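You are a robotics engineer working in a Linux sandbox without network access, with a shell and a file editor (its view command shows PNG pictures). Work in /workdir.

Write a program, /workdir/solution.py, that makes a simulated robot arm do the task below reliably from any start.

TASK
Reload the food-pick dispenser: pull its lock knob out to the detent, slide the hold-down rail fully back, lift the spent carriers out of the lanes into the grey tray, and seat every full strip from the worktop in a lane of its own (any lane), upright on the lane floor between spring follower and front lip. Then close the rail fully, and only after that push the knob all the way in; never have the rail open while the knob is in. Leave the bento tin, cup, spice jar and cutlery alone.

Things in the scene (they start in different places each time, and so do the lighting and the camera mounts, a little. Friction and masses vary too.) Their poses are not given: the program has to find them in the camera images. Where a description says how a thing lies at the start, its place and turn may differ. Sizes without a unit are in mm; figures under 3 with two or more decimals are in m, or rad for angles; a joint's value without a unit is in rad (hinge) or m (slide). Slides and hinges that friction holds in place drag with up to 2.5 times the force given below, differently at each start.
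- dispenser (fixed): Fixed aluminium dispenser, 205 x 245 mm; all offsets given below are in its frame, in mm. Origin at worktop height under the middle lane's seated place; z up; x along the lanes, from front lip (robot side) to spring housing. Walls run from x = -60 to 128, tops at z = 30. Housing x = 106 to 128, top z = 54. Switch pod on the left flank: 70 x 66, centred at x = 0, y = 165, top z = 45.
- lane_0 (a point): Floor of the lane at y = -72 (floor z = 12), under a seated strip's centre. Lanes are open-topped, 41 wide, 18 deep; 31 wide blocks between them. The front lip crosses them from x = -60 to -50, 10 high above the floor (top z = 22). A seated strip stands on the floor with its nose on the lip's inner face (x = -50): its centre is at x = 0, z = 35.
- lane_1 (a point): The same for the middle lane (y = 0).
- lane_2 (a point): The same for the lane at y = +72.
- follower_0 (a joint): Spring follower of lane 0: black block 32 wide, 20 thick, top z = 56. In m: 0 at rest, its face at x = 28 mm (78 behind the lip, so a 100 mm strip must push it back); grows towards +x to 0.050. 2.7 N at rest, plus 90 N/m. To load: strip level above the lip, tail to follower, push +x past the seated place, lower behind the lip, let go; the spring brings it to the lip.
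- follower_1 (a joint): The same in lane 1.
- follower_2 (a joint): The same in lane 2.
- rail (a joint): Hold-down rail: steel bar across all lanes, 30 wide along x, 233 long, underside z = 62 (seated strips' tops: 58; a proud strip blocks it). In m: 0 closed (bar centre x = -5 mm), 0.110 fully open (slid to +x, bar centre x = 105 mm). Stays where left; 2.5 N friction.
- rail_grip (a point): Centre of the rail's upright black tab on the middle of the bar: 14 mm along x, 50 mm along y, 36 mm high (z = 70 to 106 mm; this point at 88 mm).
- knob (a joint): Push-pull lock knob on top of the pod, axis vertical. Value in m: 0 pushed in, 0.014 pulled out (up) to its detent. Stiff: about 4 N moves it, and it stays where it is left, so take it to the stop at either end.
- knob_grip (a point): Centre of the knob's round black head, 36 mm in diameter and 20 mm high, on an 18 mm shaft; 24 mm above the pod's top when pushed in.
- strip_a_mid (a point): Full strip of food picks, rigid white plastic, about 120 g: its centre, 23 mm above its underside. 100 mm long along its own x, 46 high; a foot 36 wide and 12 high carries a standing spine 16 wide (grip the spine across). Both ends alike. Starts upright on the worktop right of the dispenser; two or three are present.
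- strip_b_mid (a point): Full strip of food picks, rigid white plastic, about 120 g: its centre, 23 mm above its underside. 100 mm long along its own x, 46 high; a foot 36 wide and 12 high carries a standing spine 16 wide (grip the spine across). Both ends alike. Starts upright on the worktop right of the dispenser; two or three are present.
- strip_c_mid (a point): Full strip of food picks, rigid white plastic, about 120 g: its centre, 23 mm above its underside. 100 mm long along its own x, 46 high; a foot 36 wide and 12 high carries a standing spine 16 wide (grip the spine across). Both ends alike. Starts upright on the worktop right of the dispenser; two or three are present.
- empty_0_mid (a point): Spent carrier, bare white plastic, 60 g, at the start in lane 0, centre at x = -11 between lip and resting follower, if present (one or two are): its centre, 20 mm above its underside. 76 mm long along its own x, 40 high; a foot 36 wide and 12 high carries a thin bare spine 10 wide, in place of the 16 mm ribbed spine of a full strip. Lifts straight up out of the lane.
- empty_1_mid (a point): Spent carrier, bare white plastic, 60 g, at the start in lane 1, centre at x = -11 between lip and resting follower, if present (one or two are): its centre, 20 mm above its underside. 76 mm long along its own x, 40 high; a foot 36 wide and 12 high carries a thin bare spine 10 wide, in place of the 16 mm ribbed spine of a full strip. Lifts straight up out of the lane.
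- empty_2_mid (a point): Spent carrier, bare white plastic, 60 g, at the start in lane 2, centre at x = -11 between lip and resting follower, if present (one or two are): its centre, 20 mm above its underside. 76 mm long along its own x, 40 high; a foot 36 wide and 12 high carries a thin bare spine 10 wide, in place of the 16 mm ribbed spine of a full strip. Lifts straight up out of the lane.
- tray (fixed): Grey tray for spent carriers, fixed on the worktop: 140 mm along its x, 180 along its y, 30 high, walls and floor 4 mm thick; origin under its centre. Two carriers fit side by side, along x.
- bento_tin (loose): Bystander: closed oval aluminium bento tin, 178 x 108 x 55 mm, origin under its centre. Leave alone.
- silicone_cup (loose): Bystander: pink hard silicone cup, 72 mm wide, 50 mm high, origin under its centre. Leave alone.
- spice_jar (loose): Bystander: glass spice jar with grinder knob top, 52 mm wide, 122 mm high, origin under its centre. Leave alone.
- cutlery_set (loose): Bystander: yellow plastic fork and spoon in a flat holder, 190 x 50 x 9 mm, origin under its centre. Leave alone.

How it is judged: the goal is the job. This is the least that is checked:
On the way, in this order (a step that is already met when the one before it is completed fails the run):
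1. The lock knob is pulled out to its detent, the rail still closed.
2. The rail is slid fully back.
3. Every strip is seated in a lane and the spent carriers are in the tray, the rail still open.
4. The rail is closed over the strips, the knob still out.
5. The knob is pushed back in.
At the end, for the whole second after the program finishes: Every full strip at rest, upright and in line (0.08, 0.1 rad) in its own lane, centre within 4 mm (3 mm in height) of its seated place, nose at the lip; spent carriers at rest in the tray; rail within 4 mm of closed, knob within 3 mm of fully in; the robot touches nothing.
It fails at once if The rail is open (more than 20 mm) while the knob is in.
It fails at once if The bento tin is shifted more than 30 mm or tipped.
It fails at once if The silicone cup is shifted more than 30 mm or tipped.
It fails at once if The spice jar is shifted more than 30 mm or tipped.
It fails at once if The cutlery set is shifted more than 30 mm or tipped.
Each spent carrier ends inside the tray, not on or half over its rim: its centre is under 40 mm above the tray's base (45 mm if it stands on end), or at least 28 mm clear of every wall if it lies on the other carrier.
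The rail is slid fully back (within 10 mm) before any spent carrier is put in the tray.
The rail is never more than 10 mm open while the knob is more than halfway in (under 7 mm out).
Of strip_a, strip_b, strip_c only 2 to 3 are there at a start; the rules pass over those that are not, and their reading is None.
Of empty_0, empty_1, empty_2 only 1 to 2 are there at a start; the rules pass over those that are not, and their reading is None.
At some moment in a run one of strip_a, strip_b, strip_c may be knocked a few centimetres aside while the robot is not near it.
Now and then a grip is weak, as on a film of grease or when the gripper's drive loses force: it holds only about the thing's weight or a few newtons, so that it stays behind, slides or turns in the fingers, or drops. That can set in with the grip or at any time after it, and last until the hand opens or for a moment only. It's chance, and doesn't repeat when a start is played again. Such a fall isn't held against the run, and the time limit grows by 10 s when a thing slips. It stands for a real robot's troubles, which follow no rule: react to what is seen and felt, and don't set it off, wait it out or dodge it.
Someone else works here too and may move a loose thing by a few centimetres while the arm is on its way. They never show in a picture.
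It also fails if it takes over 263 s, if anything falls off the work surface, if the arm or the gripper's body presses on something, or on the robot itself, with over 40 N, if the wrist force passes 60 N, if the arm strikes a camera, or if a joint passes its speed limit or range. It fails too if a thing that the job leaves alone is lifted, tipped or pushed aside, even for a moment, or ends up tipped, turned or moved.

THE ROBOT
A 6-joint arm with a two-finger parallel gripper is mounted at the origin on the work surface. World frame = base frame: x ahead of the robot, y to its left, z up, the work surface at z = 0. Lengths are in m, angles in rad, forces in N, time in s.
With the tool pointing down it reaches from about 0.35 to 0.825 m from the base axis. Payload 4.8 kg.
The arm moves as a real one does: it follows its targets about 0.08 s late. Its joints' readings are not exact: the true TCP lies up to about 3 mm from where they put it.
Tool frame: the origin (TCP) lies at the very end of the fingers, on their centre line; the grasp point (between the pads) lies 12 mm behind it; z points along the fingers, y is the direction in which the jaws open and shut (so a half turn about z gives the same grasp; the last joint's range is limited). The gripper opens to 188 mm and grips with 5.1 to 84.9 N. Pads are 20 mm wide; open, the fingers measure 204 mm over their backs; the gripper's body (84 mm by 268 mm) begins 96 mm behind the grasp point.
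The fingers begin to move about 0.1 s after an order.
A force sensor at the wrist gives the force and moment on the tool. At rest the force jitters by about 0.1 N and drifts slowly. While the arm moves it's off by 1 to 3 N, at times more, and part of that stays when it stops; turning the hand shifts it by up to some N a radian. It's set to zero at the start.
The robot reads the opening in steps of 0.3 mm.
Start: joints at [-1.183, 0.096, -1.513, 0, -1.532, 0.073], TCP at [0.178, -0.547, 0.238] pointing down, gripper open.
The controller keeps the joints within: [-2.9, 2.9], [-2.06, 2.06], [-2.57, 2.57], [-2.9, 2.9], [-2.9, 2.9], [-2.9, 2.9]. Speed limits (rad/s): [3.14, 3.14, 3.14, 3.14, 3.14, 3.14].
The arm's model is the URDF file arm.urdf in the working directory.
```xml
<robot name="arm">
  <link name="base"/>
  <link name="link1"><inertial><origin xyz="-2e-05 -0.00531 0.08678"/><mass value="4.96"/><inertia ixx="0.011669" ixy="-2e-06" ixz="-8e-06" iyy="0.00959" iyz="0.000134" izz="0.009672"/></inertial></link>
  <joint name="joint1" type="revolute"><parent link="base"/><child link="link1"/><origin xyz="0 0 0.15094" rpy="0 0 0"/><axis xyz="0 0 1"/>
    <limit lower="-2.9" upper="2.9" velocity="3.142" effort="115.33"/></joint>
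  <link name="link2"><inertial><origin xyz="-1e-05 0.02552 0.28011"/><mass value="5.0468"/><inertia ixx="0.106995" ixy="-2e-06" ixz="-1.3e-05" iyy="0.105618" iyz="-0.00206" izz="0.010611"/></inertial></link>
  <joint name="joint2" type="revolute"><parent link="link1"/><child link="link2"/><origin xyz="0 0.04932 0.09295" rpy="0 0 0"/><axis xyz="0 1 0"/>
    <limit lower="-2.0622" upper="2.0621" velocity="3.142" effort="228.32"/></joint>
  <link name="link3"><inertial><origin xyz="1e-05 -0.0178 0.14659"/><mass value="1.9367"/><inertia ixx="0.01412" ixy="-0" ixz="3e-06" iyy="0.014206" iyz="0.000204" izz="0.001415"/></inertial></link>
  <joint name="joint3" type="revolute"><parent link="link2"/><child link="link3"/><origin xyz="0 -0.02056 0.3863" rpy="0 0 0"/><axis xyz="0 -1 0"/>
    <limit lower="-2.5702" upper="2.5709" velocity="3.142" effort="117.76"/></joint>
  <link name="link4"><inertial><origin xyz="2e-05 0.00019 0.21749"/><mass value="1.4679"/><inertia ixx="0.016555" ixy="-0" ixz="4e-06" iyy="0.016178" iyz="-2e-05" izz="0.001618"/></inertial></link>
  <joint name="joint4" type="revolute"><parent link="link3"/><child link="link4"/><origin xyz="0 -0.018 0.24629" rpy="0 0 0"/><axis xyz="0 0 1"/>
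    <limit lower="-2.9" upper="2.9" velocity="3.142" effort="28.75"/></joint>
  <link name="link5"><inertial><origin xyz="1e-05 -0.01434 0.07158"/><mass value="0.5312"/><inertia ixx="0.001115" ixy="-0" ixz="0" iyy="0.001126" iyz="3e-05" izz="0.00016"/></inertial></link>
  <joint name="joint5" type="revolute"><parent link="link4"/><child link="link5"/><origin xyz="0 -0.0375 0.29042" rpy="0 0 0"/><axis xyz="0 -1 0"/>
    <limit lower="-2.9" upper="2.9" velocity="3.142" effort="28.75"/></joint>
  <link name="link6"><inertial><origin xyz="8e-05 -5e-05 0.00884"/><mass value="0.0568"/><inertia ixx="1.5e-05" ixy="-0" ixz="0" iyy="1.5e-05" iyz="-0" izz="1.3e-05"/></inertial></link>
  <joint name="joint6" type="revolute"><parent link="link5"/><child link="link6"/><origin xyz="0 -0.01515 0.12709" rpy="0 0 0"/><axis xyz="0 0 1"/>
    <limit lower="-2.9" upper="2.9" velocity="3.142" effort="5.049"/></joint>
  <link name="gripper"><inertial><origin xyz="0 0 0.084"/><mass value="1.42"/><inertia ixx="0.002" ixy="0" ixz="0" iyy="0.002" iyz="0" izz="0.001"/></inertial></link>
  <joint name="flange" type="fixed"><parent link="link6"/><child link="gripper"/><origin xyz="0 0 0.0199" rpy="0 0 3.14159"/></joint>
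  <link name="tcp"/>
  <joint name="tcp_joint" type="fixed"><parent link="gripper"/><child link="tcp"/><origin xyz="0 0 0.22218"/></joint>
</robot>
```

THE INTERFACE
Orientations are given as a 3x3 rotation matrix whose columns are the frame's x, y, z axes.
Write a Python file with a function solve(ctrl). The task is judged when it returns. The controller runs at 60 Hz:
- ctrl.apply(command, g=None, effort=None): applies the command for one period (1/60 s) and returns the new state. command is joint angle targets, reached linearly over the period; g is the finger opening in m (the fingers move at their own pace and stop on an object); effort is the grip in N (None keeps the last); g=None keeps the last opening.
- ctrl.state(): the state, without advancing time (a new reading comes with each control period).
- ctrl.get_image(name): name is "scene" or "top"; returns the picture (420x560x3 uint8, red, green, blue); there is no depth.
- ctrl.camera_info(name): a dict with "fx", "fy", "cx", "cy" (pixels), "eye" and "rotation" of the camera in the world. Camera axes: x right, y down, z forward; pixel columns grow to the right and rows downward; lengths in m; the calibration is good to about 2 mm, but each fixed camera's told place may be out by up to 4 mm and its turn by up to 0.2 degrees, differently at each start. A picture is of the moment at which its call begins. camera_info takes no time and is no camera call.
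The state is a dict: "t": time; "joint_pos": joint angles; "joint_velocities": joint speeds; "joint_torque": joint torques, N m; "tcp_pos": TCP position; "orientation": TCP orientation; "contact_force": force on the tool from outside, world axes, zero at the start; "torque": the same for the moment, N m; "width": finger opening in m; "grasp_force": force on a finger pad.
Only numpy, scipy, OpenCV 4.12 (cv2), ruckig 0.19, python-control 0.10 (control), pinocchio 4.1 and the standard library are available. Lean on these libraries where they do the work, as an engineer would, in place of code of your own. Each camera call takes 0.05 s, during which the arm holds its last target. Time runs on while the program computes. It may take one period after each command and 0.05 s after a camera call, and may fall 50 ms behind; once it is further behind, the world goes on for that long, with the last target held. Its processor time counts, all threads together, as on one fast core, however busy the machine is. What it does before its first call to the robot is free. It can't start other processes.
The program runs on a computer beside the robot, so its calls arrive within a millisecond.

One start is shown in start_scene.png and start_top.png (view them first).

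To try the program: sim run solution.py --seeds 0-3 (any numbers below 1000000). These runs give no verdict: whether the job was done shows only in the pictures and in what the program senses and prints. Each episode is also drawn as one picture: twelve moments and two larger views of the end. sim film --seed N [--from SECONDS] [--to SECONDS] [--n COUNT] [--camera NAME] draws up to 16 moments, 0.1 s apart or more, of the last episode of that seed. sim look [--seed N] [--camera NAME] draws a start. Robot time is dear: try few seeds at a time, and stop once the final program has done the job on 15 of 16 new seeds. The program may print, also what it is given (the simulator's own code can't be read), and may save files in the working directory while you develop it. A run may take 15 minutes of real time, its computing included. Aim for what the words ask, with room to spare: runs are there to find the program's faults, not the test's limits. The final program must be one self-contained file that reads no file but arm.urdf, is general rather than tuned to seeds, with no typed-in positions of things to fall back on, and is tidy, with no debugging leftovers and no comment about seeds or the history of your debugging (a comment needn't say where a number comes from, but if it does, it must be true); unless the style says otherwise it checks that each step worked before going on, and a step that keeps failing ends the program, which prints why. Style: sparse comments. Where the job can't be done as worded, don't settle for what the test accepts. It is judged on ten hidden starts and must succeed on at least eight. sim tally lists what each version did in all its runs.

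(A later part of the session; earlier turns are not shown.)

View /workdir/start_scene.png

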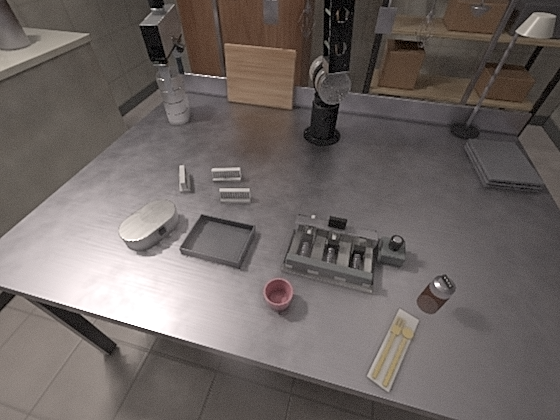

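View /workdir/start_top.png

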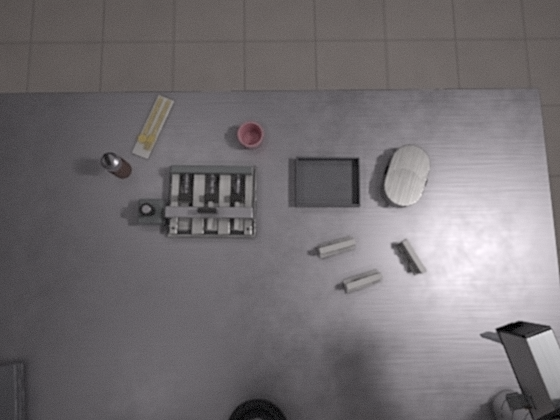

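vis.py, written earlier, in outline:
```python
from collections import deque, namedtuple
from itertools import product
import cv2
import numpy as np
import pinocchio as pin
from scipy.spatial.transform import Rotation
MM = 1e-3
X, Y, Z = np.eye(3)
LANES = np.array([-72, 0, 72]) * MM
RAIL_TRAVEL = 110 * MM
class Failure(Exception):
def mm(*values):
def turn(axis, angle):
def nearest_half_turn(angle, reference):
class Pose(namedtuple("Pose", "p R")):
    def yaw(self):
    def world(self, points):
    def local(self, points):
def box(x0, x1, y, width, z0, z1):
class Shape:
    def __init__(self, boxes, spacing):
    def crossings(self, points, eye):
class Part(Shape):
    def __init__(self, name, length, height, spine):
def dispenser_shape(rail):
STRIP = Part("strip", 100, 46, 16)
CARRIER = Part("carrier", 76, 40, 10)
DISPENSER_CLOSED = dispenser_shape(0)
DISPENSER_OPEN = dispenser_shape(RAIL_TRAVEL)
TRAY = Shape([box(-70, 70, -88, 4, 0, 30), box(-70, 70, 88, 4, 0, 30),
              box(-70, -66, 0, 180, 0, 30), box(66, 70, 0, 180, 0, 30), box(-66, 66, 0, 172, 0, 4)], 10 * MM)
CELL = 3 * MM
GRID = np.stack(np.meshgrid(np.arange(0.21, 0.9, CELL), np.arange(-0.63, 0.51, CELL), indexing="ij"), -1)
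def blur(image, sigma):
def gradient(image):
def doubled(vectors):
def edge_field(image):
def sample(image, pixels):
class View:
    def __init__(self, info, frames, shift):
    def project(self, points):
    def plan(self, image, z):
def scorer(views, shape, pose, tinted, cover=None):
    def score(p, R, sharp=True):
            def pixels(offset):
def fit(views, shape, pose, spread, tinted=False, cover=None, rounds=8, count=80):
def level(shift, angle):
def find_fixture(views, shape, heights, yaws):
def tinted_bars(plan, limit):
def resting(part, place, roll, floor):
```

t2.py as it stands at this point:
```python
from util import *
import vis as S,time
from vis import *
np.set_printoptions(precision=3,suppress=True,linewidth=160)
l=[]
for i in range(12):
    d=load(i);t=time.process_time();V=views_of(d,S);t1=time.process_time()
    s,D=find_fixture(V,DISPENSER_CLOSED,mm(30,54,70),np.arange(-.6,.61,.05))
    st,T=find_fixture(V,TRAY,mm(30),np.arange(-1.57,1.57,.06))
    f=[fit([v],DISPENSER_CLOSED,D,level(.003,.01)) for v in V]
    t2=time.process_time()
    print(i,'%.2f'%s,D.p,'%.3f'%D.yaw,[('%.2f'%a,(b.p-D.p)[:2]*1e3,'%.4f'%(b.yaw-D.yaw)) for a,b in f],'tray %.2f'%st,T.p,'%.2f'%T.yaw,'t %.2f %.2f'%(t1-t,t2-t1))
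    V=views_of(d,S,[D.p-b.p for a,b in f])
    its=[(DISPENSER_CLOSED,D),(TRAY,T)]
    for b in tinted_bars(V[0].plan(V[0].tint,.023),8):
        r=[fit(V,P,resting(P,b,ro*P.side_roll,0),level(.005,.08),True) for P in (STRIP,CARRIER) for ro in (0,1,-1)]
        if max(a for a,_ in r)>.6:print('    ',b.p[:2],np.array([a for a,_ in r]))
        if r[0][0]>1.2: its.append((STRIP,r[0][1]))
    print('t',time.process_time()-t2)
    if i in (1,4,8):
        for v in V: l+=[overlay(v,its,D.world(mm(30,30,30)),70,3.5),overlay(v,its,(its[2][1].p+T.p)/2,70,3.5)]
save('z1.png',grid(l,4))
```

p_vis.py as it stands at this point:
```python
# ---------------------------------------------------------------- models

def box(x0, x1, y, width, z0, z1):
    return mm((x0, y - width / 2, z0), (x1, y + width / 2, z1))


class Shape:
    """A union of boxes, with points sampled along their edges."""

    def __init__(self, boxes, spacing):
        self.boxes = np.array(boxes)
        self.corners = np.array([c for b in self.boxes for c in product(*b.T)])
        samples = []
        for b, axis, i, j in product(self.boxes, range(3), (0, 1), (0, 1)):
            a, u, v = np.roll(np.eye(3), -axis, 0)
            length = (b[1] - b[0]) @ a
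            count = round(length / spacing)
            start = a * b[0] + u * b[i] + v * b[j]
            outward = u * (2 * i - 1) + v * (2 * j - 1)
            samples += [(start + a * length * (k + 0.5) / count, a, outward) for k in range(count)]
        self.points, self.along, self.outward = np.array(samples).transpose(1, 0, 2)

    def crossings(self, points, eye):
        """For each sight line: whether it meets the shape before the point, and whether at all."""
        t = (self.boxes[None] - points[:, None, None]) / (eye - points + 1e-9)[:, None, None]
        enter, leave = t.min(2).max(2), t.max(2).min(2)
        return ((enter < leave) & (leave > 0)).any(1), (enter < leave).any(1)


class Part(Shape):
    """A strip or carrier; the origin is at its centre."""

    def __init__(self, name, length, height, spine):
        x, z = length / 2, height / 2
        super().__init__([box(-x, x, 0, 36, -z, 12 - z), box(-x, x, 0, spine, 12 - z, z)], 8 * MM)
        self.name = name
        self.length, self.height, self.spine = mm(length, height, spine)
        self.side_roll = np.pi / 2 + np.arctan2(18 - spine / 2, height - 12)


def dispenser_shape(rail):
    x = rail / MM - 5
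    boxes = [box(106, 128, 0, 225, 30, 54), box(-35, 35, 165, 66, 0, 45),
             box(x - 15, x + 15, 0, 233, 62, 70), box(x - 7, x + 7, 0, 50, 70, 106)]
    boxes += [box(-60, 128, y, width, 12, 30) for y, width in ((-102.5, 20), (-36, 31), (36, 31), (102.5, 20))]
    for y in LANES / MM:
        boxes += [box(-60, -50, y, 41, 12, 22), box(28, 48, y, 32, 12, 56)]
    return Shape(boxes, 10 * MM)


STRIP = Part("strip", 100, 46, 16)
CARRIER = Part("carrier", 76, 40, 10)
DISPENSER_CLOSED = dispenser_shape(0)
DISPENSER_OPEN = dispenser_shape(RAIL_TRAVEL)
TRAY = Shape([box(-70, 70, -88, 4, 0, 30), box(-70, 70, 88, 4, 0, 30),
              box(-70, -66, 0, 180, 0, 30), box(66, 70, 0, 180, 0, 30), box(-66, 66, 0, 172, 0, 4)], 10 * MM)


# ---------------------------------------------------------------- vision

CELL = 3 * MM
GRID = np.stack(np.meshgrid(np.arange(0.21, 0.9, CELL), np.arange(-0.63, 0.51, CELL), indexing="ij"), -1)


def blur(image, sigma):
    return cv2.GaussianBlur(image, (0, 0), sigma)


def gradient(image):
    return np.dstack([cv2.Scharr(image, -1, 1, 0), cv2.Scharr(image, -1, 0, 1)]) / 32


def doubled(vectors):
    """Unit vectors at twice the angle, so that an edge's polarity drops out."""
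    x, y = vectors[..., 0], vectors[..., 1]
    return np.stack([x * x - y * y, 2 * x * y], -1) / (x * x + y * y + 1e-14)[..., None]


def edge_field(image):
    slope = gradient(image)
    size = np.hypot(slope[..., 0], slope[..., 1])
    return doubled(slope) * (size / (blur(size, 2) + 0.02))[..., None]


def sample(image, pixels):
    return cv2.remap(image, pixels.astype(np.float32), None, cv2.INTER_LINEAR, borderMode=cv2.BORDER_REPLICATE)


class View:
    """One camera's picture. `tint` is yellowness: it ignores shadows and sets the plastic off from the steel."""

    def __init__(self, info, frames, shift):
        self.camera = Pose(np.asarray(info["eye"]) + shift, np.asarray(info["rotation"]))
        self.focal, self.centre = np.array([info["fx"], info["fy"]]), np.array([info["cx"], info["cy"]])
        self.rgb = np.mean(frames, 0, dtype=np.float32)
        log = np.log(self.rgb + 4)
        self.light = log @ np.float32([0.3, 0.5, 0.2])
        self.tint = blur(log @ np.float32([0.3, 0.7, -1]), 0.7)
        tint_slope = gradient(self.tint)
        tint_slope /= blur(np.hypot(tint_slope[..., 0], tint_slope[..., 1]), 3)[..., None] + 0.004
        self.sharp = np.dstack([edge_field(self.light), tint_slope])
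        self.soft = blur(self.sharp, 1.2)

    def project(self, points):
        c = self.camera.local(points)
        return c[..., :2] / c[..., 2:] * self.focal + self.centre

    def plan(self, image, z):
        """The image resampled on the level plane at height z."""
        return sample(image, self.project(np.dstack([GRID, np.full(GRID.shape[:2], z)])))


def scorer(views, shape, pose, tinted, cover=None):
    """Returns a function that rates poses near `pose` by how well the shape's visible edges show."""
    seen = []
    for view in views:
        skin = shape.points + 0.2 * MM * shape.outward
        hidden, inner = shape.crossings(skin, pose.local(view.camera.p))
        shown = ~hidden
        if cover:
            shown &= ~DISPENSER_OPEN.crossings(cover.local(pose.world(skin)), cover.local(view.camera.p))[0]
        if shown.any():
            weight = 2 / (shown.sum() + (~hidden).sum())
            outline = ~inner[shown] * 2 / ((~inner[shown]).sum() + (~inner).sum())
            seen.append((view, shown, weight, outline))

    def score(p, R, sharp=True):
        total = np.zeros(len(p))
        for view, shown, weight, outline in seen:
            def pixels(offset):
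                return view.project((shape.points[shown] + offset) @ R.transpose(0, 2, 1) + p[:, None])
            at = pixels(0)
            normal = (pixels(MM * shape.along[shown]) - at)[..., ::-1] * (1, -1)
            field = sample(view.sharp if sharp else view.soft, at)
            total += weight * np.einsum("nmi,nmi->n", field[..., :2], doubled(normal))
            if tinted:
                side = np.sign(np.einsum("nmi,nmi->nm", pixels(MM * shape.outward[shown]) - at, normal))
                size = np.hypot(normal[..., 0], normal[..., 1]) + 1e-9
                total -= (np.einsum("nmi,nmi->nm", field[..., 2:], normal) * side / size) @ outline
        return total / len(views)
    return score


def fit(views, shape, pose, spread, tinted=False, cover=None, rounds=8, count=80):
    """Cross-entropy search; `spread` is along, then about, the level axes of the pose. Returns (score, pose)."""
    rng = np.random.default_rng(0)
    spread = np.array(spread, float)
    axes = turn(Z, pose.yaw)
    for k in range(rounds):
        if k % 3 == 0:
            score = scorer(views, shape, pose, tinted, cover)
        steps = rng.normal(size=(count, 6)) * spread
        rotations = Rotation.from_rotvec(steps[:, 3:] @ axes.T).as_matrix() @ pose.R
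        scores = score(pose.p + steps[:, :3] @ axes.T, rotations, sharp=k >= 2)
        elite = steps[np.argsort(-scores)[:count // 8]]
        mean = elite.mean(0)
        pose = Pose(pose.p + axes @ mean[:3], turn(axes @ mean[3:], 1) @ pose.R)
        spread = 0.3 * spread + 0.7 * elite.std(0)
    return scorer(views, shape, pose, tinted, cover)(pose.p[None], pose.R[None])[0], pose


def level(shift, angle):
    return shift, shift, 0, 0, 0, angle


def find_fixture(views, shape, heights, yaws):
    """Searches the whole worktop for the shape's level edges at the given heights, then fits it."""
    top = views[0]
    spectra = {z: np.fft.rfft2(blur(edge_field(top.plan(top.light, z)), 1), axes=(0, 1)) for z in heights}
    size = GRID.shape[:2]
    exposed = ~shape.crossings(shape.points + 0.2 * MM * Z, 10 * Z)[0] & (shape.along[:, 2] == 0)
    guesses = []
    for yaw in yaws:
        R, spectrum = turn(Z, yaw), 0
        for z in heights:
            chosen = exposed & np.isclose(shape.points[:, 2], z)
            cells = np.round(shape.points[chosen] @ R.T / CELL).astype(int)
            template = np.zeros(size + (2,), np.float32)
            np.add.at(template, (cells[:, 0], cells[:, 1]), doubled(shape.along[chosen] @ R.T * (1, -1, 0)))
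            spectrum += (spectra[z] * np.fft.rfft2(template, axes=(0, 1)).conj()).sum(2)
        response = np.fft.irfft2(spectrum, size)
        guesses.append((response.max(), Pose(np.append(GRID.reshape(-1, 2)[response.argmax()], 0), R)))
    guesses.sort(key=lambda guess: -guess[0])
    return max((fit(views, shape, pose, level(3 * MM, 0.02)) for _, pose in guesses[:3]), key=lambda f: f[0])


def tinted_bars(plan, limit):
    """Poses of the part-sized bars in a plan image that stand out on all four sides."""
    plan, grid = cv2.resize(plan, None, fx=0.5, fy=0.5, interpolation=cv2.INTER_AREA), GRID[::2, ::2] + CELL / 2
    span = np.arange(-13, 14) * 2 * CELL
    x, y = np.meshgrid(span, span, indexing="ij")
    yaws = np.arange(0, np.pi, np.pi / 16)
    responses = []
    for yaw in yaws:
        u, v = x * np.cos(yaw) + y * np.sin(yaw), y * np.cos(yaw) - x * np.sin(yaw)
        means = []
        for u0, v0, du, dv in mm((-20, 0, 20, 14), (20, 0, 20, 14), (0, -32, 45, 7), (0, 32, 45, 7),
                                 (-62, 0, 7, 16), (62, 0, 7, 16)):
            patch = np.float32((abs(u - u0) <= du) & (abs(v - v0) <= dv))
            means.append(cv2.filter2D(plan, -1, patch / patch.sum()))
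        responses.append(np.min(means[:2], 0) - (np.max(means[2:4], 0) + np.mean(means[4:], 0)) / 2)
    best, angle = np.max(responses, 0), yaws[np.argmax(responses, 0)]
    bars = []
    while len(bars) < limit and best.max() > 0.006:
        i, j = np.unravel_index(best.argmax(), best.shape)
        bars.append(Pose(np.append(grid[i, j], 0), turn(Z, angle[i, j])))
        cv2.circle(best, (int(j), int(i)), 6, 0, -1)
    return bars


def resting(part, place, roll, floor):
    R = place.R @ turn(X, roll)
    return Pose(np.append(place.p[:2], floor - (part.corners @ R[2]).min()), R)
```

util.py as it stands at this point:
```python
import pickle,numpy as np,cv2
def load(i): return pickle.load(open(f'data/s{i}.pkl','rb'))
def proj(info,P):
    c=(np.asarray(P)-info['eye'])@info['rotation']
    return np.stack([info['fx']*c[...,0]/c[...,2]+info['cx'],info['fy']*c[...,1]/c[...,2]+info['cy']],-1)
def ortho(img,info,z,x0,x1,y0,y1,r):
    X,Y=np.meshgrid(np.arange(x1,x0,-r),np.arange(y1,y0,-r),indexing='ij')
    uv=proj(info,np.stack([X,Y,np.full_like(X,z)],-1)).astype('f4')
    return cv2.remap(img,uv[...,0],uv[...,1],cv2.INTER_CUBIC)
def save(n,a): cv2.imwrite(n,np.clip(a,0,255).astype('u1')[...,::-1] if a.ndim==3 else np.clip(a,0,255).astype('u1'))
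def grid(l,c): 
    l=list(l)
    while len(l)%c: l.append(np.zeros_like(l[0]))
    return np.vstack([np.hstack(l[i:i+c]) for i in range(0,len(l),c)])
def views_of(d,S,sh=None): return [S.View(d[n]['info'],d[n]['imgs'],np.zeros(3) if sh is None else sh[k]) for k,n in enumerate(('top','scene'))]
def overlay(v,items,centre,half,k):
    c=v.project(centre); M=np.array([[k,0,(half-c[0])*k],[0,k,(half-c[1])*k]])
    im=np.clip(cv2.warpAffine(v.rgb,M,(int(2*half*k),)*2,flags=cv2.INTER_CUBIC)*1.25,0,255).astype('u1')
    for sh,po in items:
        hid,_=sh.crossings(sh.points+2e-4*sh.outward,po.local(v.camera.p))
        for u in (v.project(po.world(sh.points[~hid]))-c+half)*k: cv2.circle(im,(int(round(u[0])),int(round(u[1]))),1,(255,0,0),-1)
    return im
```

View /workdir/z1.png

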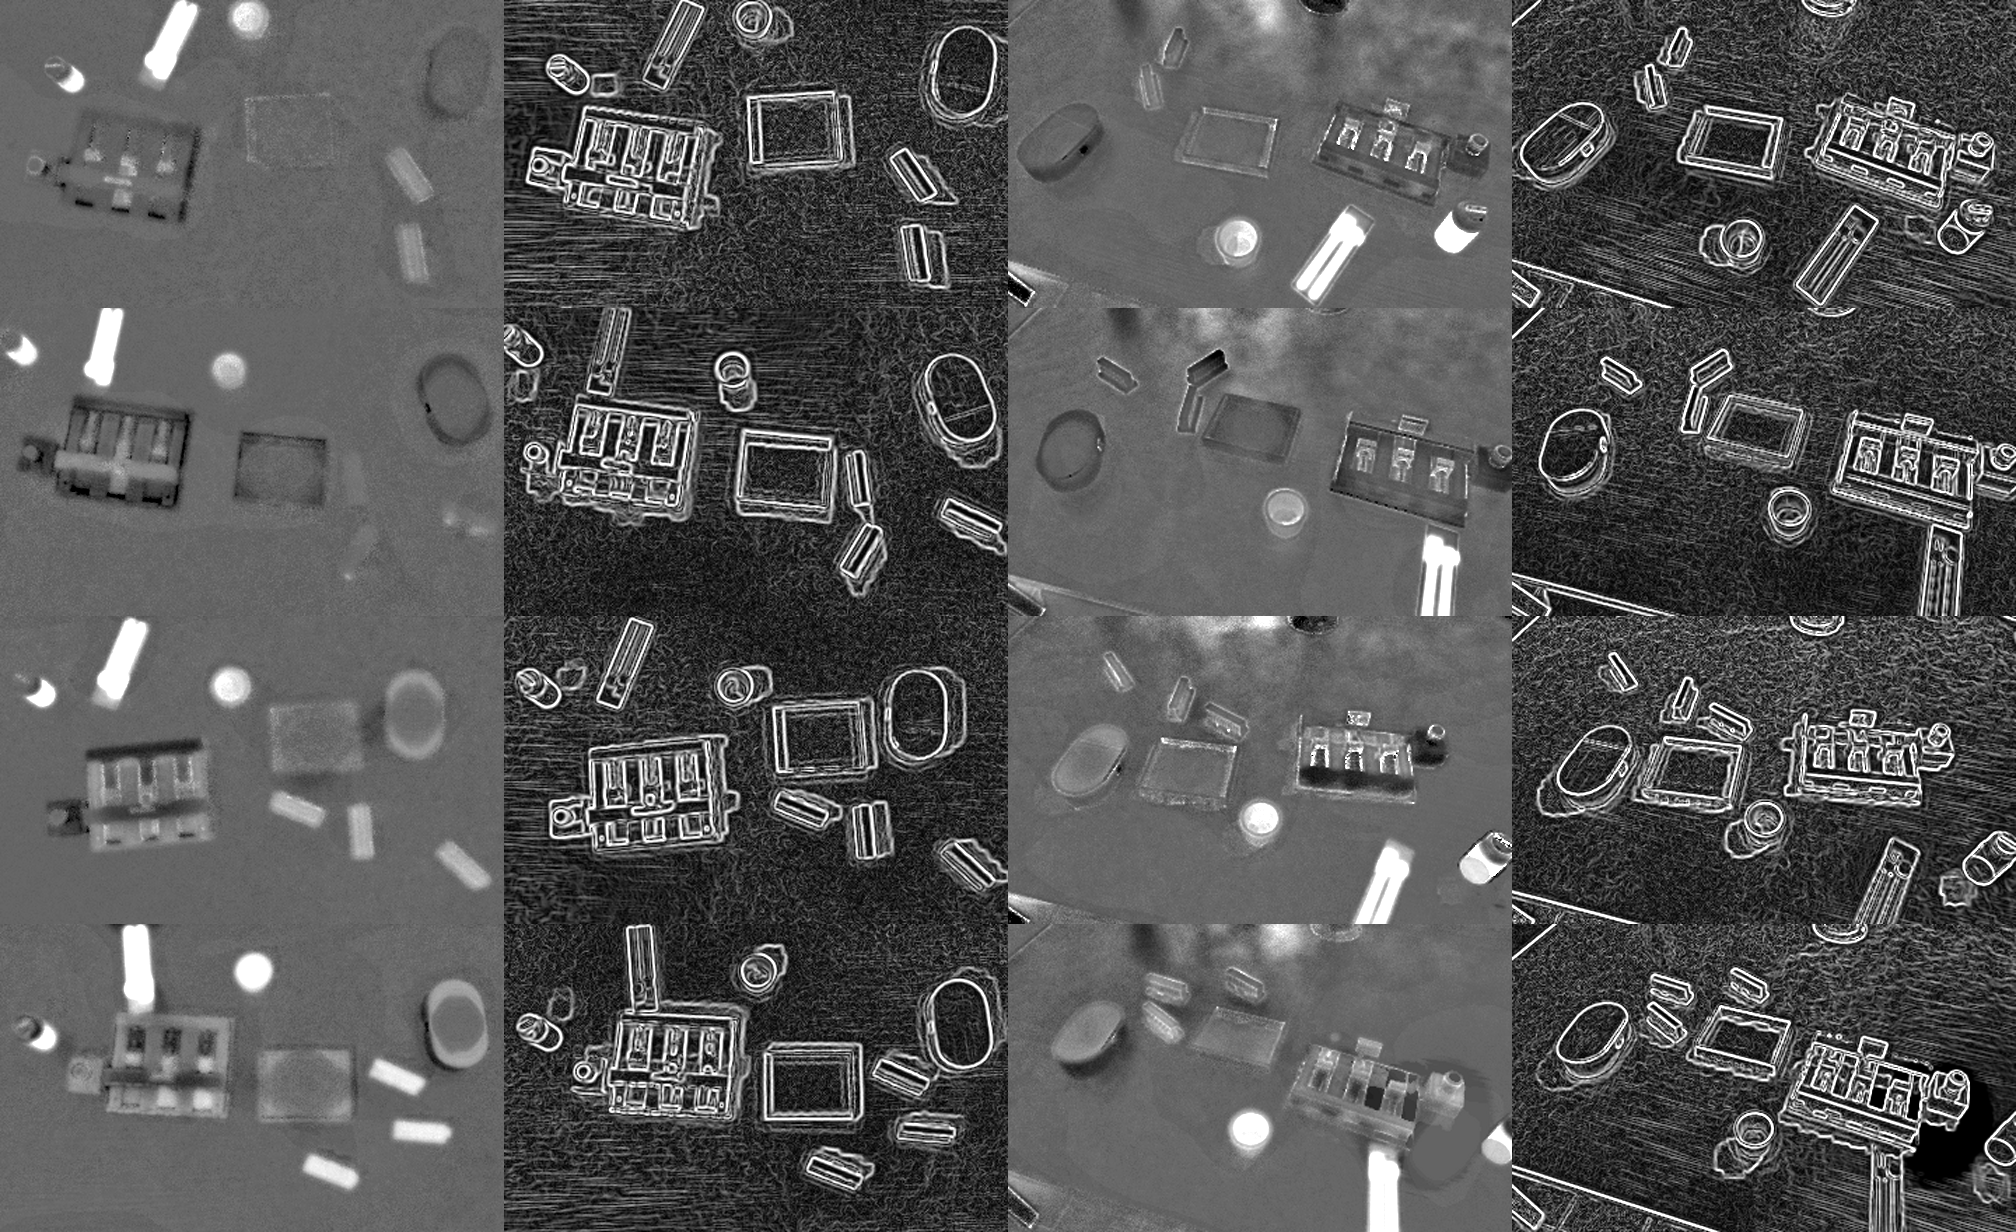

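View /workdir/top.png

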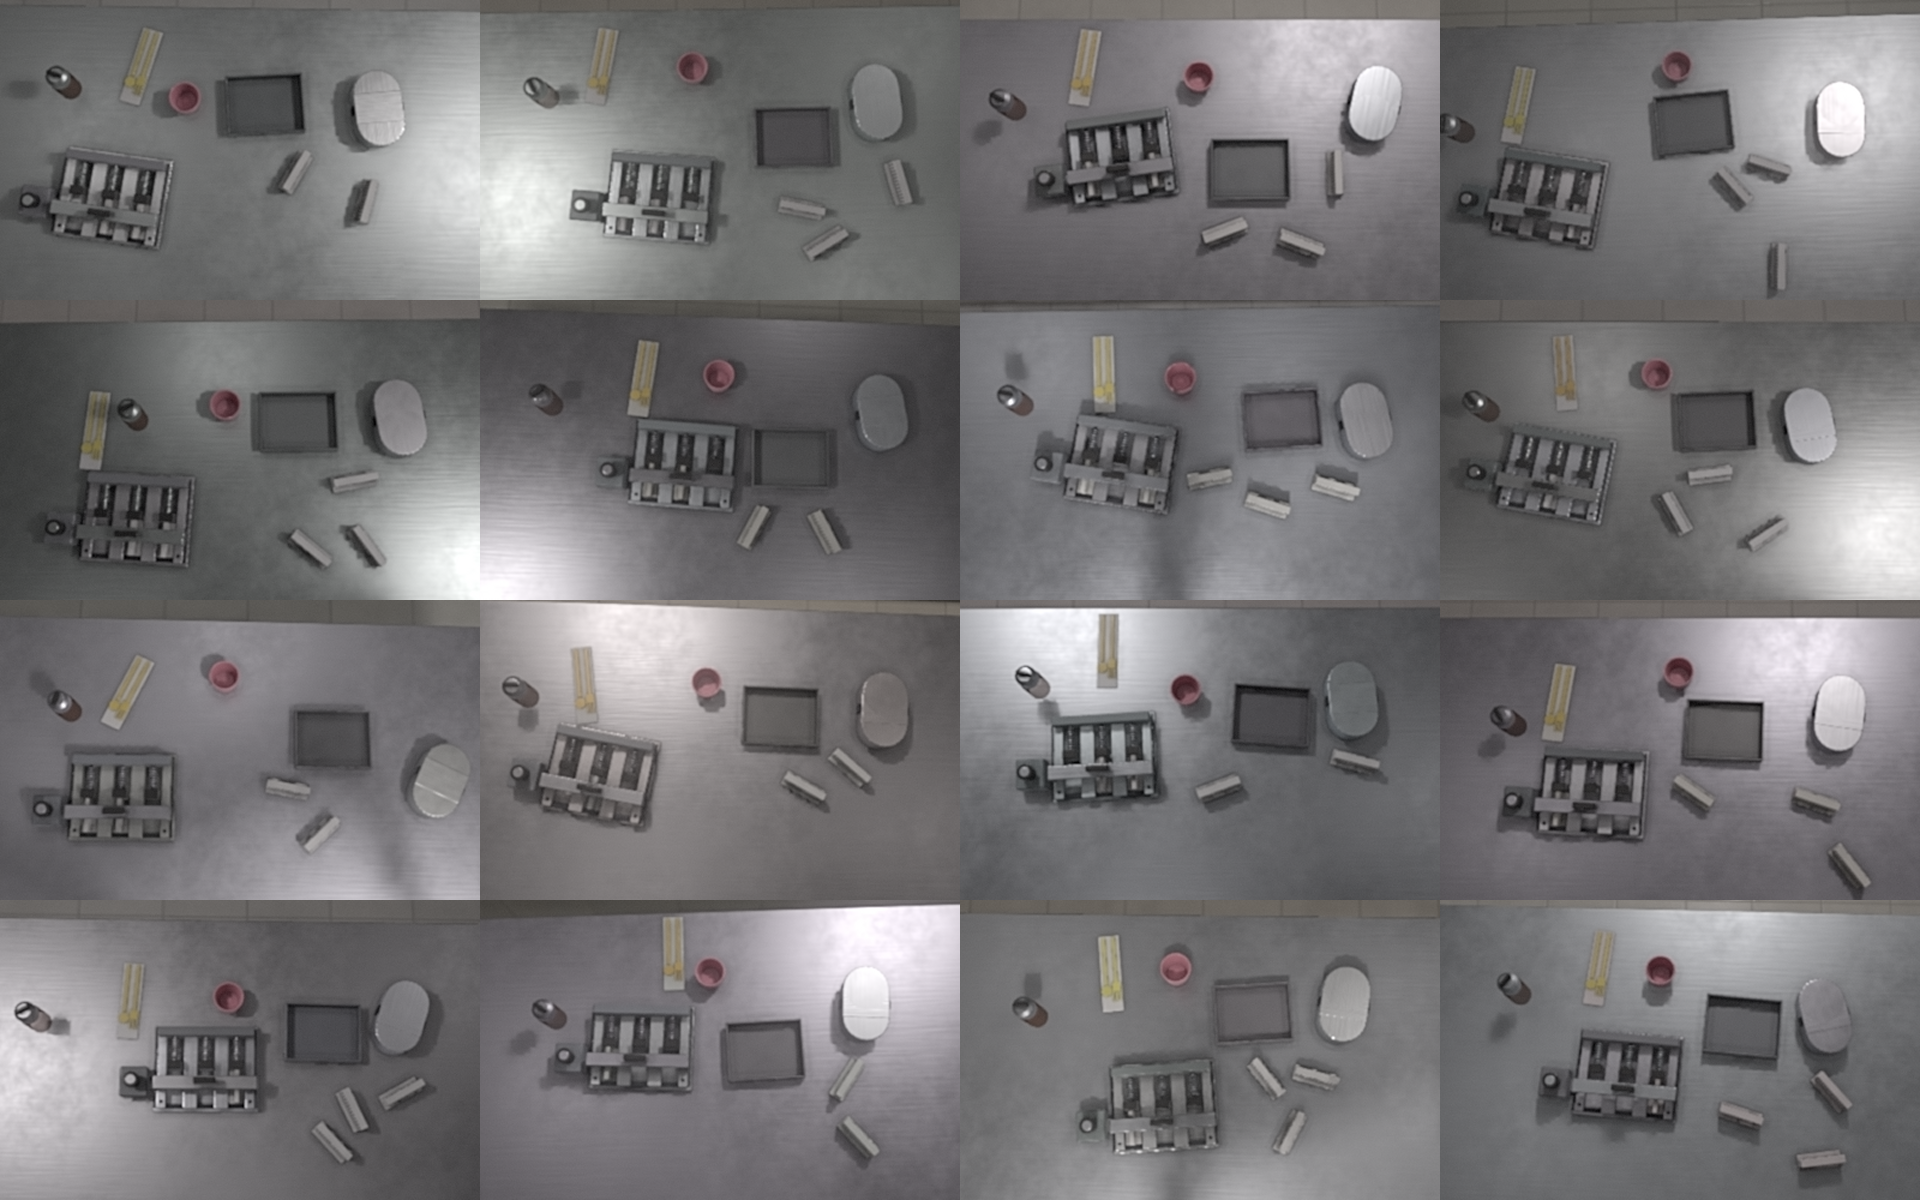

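```bash
cd /workdir; python3 - <<'E'
s=open('p_vis.py').read()
a=s.index('def edge_field'); b=s.index('def level(')
s=s[:a]+'''def edge_field(channels):
    """Edge direction and strength, relative to the contrast nearby."""
    slopes = [gradient(channel) for channel in channels]
    tensor = sum(np.dstack([s[..., 0] ** 2 - s[..., 1] ** 2, 2 * s[..., 0] * s[..., 1]]) for s in slopes)
    size = np.sqrt(np.hypot(tensor[..., 0], tensor[..., 1])) + 1e-6
    return tensor / (size * (blur(size, 2) + 0.02))[..., None]


def sample(image, pixels):
    return cv2.remap(image, pixels.astype(np.float32), None, cv2.INTER_LINEAR, borderMode=cv2.BORDER_REPLICATE)


class View:
    """One camera's averaged picture and its edges; `shift` corrects the camera's told place."""

    def __init__(self, info, frames, shift):
        self.camera = Pose(np.asarray(info["eye"]) + shift, np.asarray(info["rotation"]))
        self.focal, self.centre = np.array([info["fx"], info["fy"]]), np.array([info["cx"], info["cy"]])
        self.rgb = np.mean(frames, 0, dtype=np.float32)
        red, green, blue = cv2.split(np.log(self.rgb + 4))
        self.light = 0.3 * red + 0.5 * green + 0.2 * blue
        self.tints = [blur(green - blue, 0.7), blur(green - red, 0.7)]
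        self.sharp = edge_field([self.light] + [3 * tint for tint in self.tints])
        self.soft = blur(self.sharp, 0.9)

    def project(self, points):
        c = self.camera.local(points)
        return c[..., :2] / c[..., 2:] * self.focal + self.centre

    def plan(self, image, z):
        """The image resampled on the level plane at height z."""
        return sample(image, self.project(np.dstack([GRID, np.full(GRID.shape[:2], z)])))


def scorer(views, shape, pose, cover=()):
    """Returns a function that rates poses near `pose` by how well the edges not hidden by `cover` show."""
    seen = []
    for view in views:
        skin = shape.points + 0.2 * MM * shape.outward
        facing = shown = ~shape.hides(skin, pose.local(view.camera.p))
        for other, at in cover:
            shown = shown & ~other.hides(at.local(pose.world(skin)), at.local(view.camera.p))
        if shown.any():
            seen.append((view, shape.points[shown], shape.along[shown], (shown.sum() + facing.sum()) / 2))

    def score(p, R, sharp=True):
        total = np.zeros(len(p))
        for view, points, along, count in seen:
            at, ahead = (view.project(q @ R.transpose(0, 2, 1) + pose.p) for q in (points, points + MM * along))
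            shifts = view.project(p) - view.project(pose.p)
            field = sample(view.sharp if sharp else view.soft, np.float32(at) + np.float32(shifts[:, None]))
            total -= (field * np.float32(doubled(ahead - at))).reshape(len(p), -1).sum(1) / count
        return total / len(views)
    return score


def rate(views, shape, pose, cover=()):
    return scorer(views, shape, pose, cover)(pose.p[None], pose.R[None])[0]


def fit(views, shape, pose, spread, cover=(), rounds=8, count=80):
    """Cross-entropy search; `spread` is along, then about, the level axes of the pose."""
    rng = np.random.default_rng(0)
    spread = np.array(spread, float)
    axes = turn(Z, pose.yaw)
    for k in range(rounds):
        if k % 3 == 0:
            score = scorer(views, shape, pose, cover)
        steps = rng.normal(size=(count, 6)) * spread
        rotations = Rotation.from_rotvec(steps[:, 3:] @ axes.T).as_matrix() @ pose.R
        scores = score(pose.p + steps[:, :3] @ axes.T, rotations, sharp=k > 0)
        elite = steps[np.argsort(-scores)[:count // 10]]
        mean = elite.mean(0)
        pose = Pose(pose.p + axes @ mean[:3], turn(axes @ mean[3:], 1) @ pose.R)
        spread = 0.3 * spread + 0.7 * elite.std(0)
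    return Match(rate(views, shape, pose, cover), pose)


'''+s[b:]
s=s.replace('''    def crossings(self, points, eye):
        """For each sight line: whether it meets the shape before the point, and whether at all."""
''','''    def hides(self, points, eye):
''').replace('.any(1), (enter < leave).any(1)','''.any(1)

    def distance(self, points):
        """Distance from the shape's footprint."""
        low, high = self.boxes[:, 0, :2], self.boxes[:, 1, :2]
        points = points[..., None, :2]
        return np.linalg.norm(points - np.clip(points, low, high), axis=-1).min(-1)''')
s=s.replace('shape.crossings(shape.points + 0.2 * MM * Z, 10 * Z)[0]','shape.hides(shape.points + 0.2 * MM * Z, 10 * Z)').replace('edge_field(top.plan(top.light, z))','edge_field([top.plan(top.light, z)])')
a=s.index('        guesses.append((response');b=s.index('def resting')
s=s[:a]+'''        guesses.append(Match(response.max(), Pose(np.append(GRID.reshape(-1, 2)[response.argmax()], 0), R)))
    guesses.sort(key=lambda guess: -guess.score)
    return best(fit([top], shape, guess.pose, level(2 * MM, 0.02)) for guess in guesses[:3])


def sweep(views, shape, pose, places, cover=()):
    scores = scorer(views, shape, pose, cover)(places, pose.R[None], sharp=False)
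    return Match(scores.max(), Pose(places[scores.argmax()], pose.R))


def around(centre, reach, step):
    span = np.arange(-reach, reach + step / 2, step)
    return centre + np.array(list(product(span, span, [0])))


def search(views, part, cells, postures, limit, cover=()):
    """The best distinct matches of a part over the masked grid cells. A posture is (rotation, centre heights)."""
    places = GRID[cells]
    tiles = places // (90 * MM) @ (100, 1)
    guesses = []
    for tile, yaw, (R, heights) in product(np.unique(tiles), np.arange(0, np.pi, np.pi / 24), postures):
        near = places[tiles == tile]
        near = np.vstack([np.column_stack([near, np.full(len(near), z)]) for z in heights])
        guesses.append((sweep(views, part, Pose(near.mean(0), turn(Z, yaw) @ R), near), len(heights) > 1))
    guesses.sort(key=lambda guess: -guess[0].score)
    matches = []
    for guess, free in guesses:
        if len(matches) < limit and sum(apart(guess.pose, m.pose) < 35 * MM for m in matches) < limit / 5:
            matches.append(fit(views, part, guess.pose, FREE if free else level(2 * MM, 0.05), cover))
    distinct = []
    for match in sorted(matches, key=lambda m: -m.score):
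        if all(apart(match.pose, m.pose) > 20 * MM and part.distance(m.pose.local(match.pose.p)) > 15 * MM
               for m in distinct):
            distinct.append(match)
    return distinct


def resting(part, roll, floor=0):
    R = turn(X, roll)
    return R, [floor - (part.corners @ R[2]).min()]


'''
s=s.replace('''def find_fixture(views,''','def find_fixture(top,').replace("    top = views[0]\n","")
s=s.replace('''

def blur(''','''FREE = (2 * MM, 2 * MM, 2 * MM, 0.12, 0.08, 0.05)
Match = namedtuple("Match", "score pose")


def best(matches):
    return max(matches, key=lambda match: match.score, default=Match(0, None))


def apart(a, b):
    return np.linalg.norm((a.p - b.p)[:2])


def blur(''',1)
open('p_vis.py','w').write(s)
E
sed -i 's/hid,_=sh.crossings/hid=sh.hides/' util.py
cat p_head.py p_vis.py > vis.py
cat > t2.py <<'E'
from util import *
import vis as S,time
from vis import *
from multiprocessing import Pool
np.set_printoptions(precision=3,suppress=True,linewidth=160)
def go(i):
    d=load(i);V=views_of(d,S);t1=time.process_time()
    s,D=find_fixture(V[0],DISPENSER_CLOSED,mm(30,54,70),np.arange(-.6,.61,.05))
    st,T=find_fixture(V[0],TRAY,mm(30),np.arange(-1.57,1.57,.06))
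    f=fit(V[1:],DISPENSER_CLOSED,sweep(V[1:],DISPENSER_CLOSED,D,around(D.p,.018,.002)).pose,level(.001,.005))
    V=views_of(d,S,[0*Z,D.p-f.pose.p])
    s2,D2=fit(V,DISPENSER_CLOSED,D,level(.0005,.005))
    st2,T=fit(V,TRAY,T,level(.003,.02))
    t2=time.process_time()
    G=np.dstack([GRID,0*GRID[...,0]])
    busy=np.min([v.plan(blur(np.linalg.norm(v.soft,axis=2),4),.023) for v in V],0)
    cells=(busy>.22)&(DISPENSER_CLOSED.distance(D.local(G))>.02)&(TRAY.distance(T.local(G))>.015)&(D.local(G)[...,1]<0)&(np.linalg.norm(GRID,axis=2)<.85)
    r=search(V,STRIP,cells,[resting(STRIP,0)],20)
    out=f"{i} D {s:.2f} {f.score:.2f} {s2:.2f} {(f.pose.p-D.p)[:2]*1e3} {f.pose.yaw-D.yaw:.4f} T {st:.2f} {st2:.2f} t {t2-t1:.1f} {time.process_time()-t2:.1f} n {cells.sum()} | "+' '.join('%.2f(%.2f)'%(m.score,busy[tuple(np.round((m.pose.p[:2]-GRID[0,0])/CELL).astype(int).clip(0,229))]) for m in r)
    its=[(DISPENSER_CLOSED,D),(TRAY,T)]+[(STRIP,m.pose) for m in r if m.score>.45]
    return out,overlay(V[0],its,np.array([.52,-.23,0]),85,1.7)
R=Pool(4).map(go,range(28))
print('\n'.join(r[0] for r in R));save('z1.png',grid([r[1] for r in R],7))
E
export OMP_NUM_THREADS=1 OPENBLAS_NUM_THREADS=1; python3 t2.py
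```

View /workdir/z1.png

```text
0 D 0.76 0.79 0.77 [-2.516 -1.665] 0.0061 T 0.69 0.61 t 0.9 1.4 n 10984 | 1.14(0.64) 1.04(0.63) 0.55(0.49) 0.49(0.64) 0.45(0.46) 0.43(0.17)
1 D 0.79 0.71 0.75 [ 7.458 -4.097] 0.0087 T 0.82 0.63 t 0.9 1.4 n 11113 | 1.01(0.64) 0.88(0.66) 0.60(0.28) 0.50(0.37) 0.50(0.74) 0.39(0.36) 0.33(0.61)
2 D 0.75 0.79 0.77 [-5.462  0.198] -0.0041 T 0.88 0.84 t 0.9 1.4 n 11228 | 1.28(0.61) 1.12(0.58) 0.57(0.14) 0.46(0.43) 0.43(0.27) 0.38(0.15)
3 D 0.79 0.75 0.77 [2.655 1.688] -0.0053 T 0.93 0.85 t 0.9 1.4 n 12023 | 1.11(0.44) 1.08(0.59) 1.06(0.58) 0.48(0.58) 0.45(0.37) 0.42(0.28) 0.40(0.39) 0.36(0.36)
4 D 0.78 0.85 0.81 [-4.966  0.675] -0.0034 T 0.76 0.93 t 0.9 1.5 n 13353 | 0.87(0.58) 0.85(0.60) 0.52(0.47) 0.39(0.19) 0.37(0.40) 0.34(0.37) 0.34(0.40)
5 D 0.79 0.85 0.81 [ 0.091 -1.14 ] 0.0090 T 0.86 0.83 t 0.9 1.7 n 14575 | 1.08(0.63) 1.08(0.54) 1.07(0.64) 0.53(0.25) 0.46(0.40) 0.38(0.56)
6 D 0.78 0.88 0.83 [-1.182 -1.961] -0.0002 T 0.63 0.80 t 0.9 1.4 n 10893 | 1.12(0.63) 0.87(0.62) 0.85(0.59) 0.48(0.37) 0.42(0.50) 0.34(0.41) 0.32(0.36)
7 D 0.71 0.81 0.77 [2.228 2.225] -0.0068 T 0.89 0.77 t 0.9 1.3 n 10865 | 1.18(0.72) 1.02(0.56) 0.96(0.64) 0.51(0.16) 0.43(0.14) 0.36(0.42) 0.30(0.25)
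8 D 0.84 0.86 0.85 [6.347 0.674] 0.0034 T 0.71 0.98 t 0.9 1.5 n 12497 | 0.86(0.53) 0.82(0.56) 0.40(0.60) 0.38(0.51) 0.37(0.44) 0.37(0.40)
9 D 0.82 0.79 0.81 [-6.125 -2.041] 0.0032 T 0.83 0.75 t 0.9 1.4 n 11229 | 1.10(0.67) 1.09(0.60) 1.02(0.65) 0.48(0.63) 0.40(0.54) 0.40(0.44) 0.31(0.35)
10 D 0.75 0.79 0.77 [4.333 1.432] -0.0026 T 0.86 0.83 t 0.9 1.5 n 12918 | 1.14(0.62) 0.94(0.62) 0.94(0.60) 0.40(0.54) 0.37(0.32) 0.23(0.31)
11 D 0.77 0.83 0.80 [ 4.481 -3.911] 0.0007 T 0.85 1.03 t 0.9 1.9 n 17594 | 1.06(0.65) 0.92(0.65) 0.81(0.59) 0.51(0.46) 0.39(0.29) 0.35(0.10) 0.35(0.44)
12 D 0.73 0.76 0.75 [ 6.425 -6.307] -0.0028 T 0.77 0.65 t 0.9 1.9 n 16272 | 0.78(0.61) 0.76(0.61) 0.64(0.14) 0.49(0.66) 0.41(0.45)
13 D 0.84 0.81 0.82 [-4.795 -4.701] 0.0007 T 0.79 0.65 t 0.9 1.4 n 10134 | 0.90(0.54) 0.90(0.65) 0.88(0.58) 0.44(0.24) 0.37(0.68) 0.29(0.55)
14 D 0.78 0.76 0.79 [-0.67 -0.98] -0.0009 T 0.95 0.75 t 0.9 1.2 n 10309 | 0.98(0.72) 0.95(0.56) 0.83(0.51) 0.50(0.44) 0.35(0.43) 0.29(0.32)
15 D 0.73 0.77 0.75 [ 2.657 -0.681] 0.0020 T 0.84 0.70 t 0.9 1.6 n 13324 | 0.92(0.63) 0.82(0.62) 0.75(0.71) 0.43(0.12) 0.41(0.44) 0.38(0.58)
16 D 0.69 0.80 0.74 [10.058  3.678] 0.0080 T 0.86 0.70 t 0.9 2.3 n 22409 | 0.89(0.65) 0.88(0.70) 0.80(0.59) 0.48(0.19) 0.44(0.61) 0.42(0.35) 0.39(0.54)
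17 D 0.87 0.78 0.83 [ 6.537 -2.683] 0.0084 T 0.68 0.57 t 0.9 1.4 n 12187 | 1.18(0.63) 1.06(0.62) 0.48(0.54) 0.41(0.51) 0.39(0.22)
18 D 0.75 0.81 0.78 [4.018 0.895] -0.0009 T 0.81 0.86 t 0.9 1.8 n 15428 | 1.15(0.58) 0.90(0.60) 0.83(0.60) 0.43(0.51) 0.43(0.54) 0.36(0.49) 0.35(0.33)
19 D 0.60 0.83 0.72 [-4.042 -1.591] 0.0015 T 0.86 0.69 t 0.9 2.1 n 20438 | 1.08(0.68) 1.05(0.67) 0.70(0.58) 0.58(0.69) 0.46(0.52) 0.41(0.33)
20 D 0.77 0.78 0.77 [1.831 0.906] -0.0026 T 0.75 0.94 t 0.9 1.9 n 16984 | 0.86(0.56) 0.86(0.60) 0.57(0.14) 0.41(0.56) 0.39(0.57) 0.34(0.16)
21 D 0.68 0.74 0.71 [-3.614 -4.856] -0.0052 T 0.93 0.75 t 0.9 1.3 n 11435 | 1.16(0.72) 0.98(0.63) 0.43(0.08) 0.32(0.32) 0.31(0.45) 0.26(0.18)
22 D 0.82 0.82 0.82 [1.765 2.066] -0.0021 T 0.95 0.75 t 0.9 1.3 n 10623 | 1.06(0.49) 0.99(0.65) 0.52(0.14) 0.39(0.22) 0.30(0.57)
23 D 0.77 0.78 0.78 [-2.059  0.102] 0.0088 T 1.03 0.81 t 0.9 1.5 n 12606 | 1.10(0.72) 0.88(0.58) 0.76(0.53) 0.43(0.35) 0.40(0.33) 0.37(0.58) 0.30(0.20)
24 D 0.90 0.82 0.85 [ 5.393 -2.826] 0.0047 T 0.78 0.76 t 0.9 1.2 n 9700 | 1.22(0.65) 1.11(0.69) 1.07(0.51) 0.48(0.47) 0.38(0.24) 0.38(0.42) 0.37(0.54)
25 D 0.79 0.80 0.79 [ 5.935 -2.593] -0.0062 T 0.91 0.78 t 0.9 1.5 n 13557 | 0.96(0.69) 0.86(0.67) 0.63(0.81) 0.44(0.52) 0.41(0.56) 0.38(0.65)
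26 D 0.82 0.87 0.84 [ 6.508 -0.14 ] -0.0012 T 0.69 0.88 t 0.9 1.3 n 11363 | 0.91(0.66) 0.80(0.61) 0.76(0.66) 0.55(0.54) 0.39(0.33) 0.37(0.40)
27 D 0.80 0.71 0.76 [2.51 4.28] -0.0060 T 1.13 0.89 t 0.9 1.4 n 11917 | 0.95(0.70) 0.94(0.60) 0.79(0.55) 0.50(0.38) 0.48(0.50) 0.39(0.55)
```

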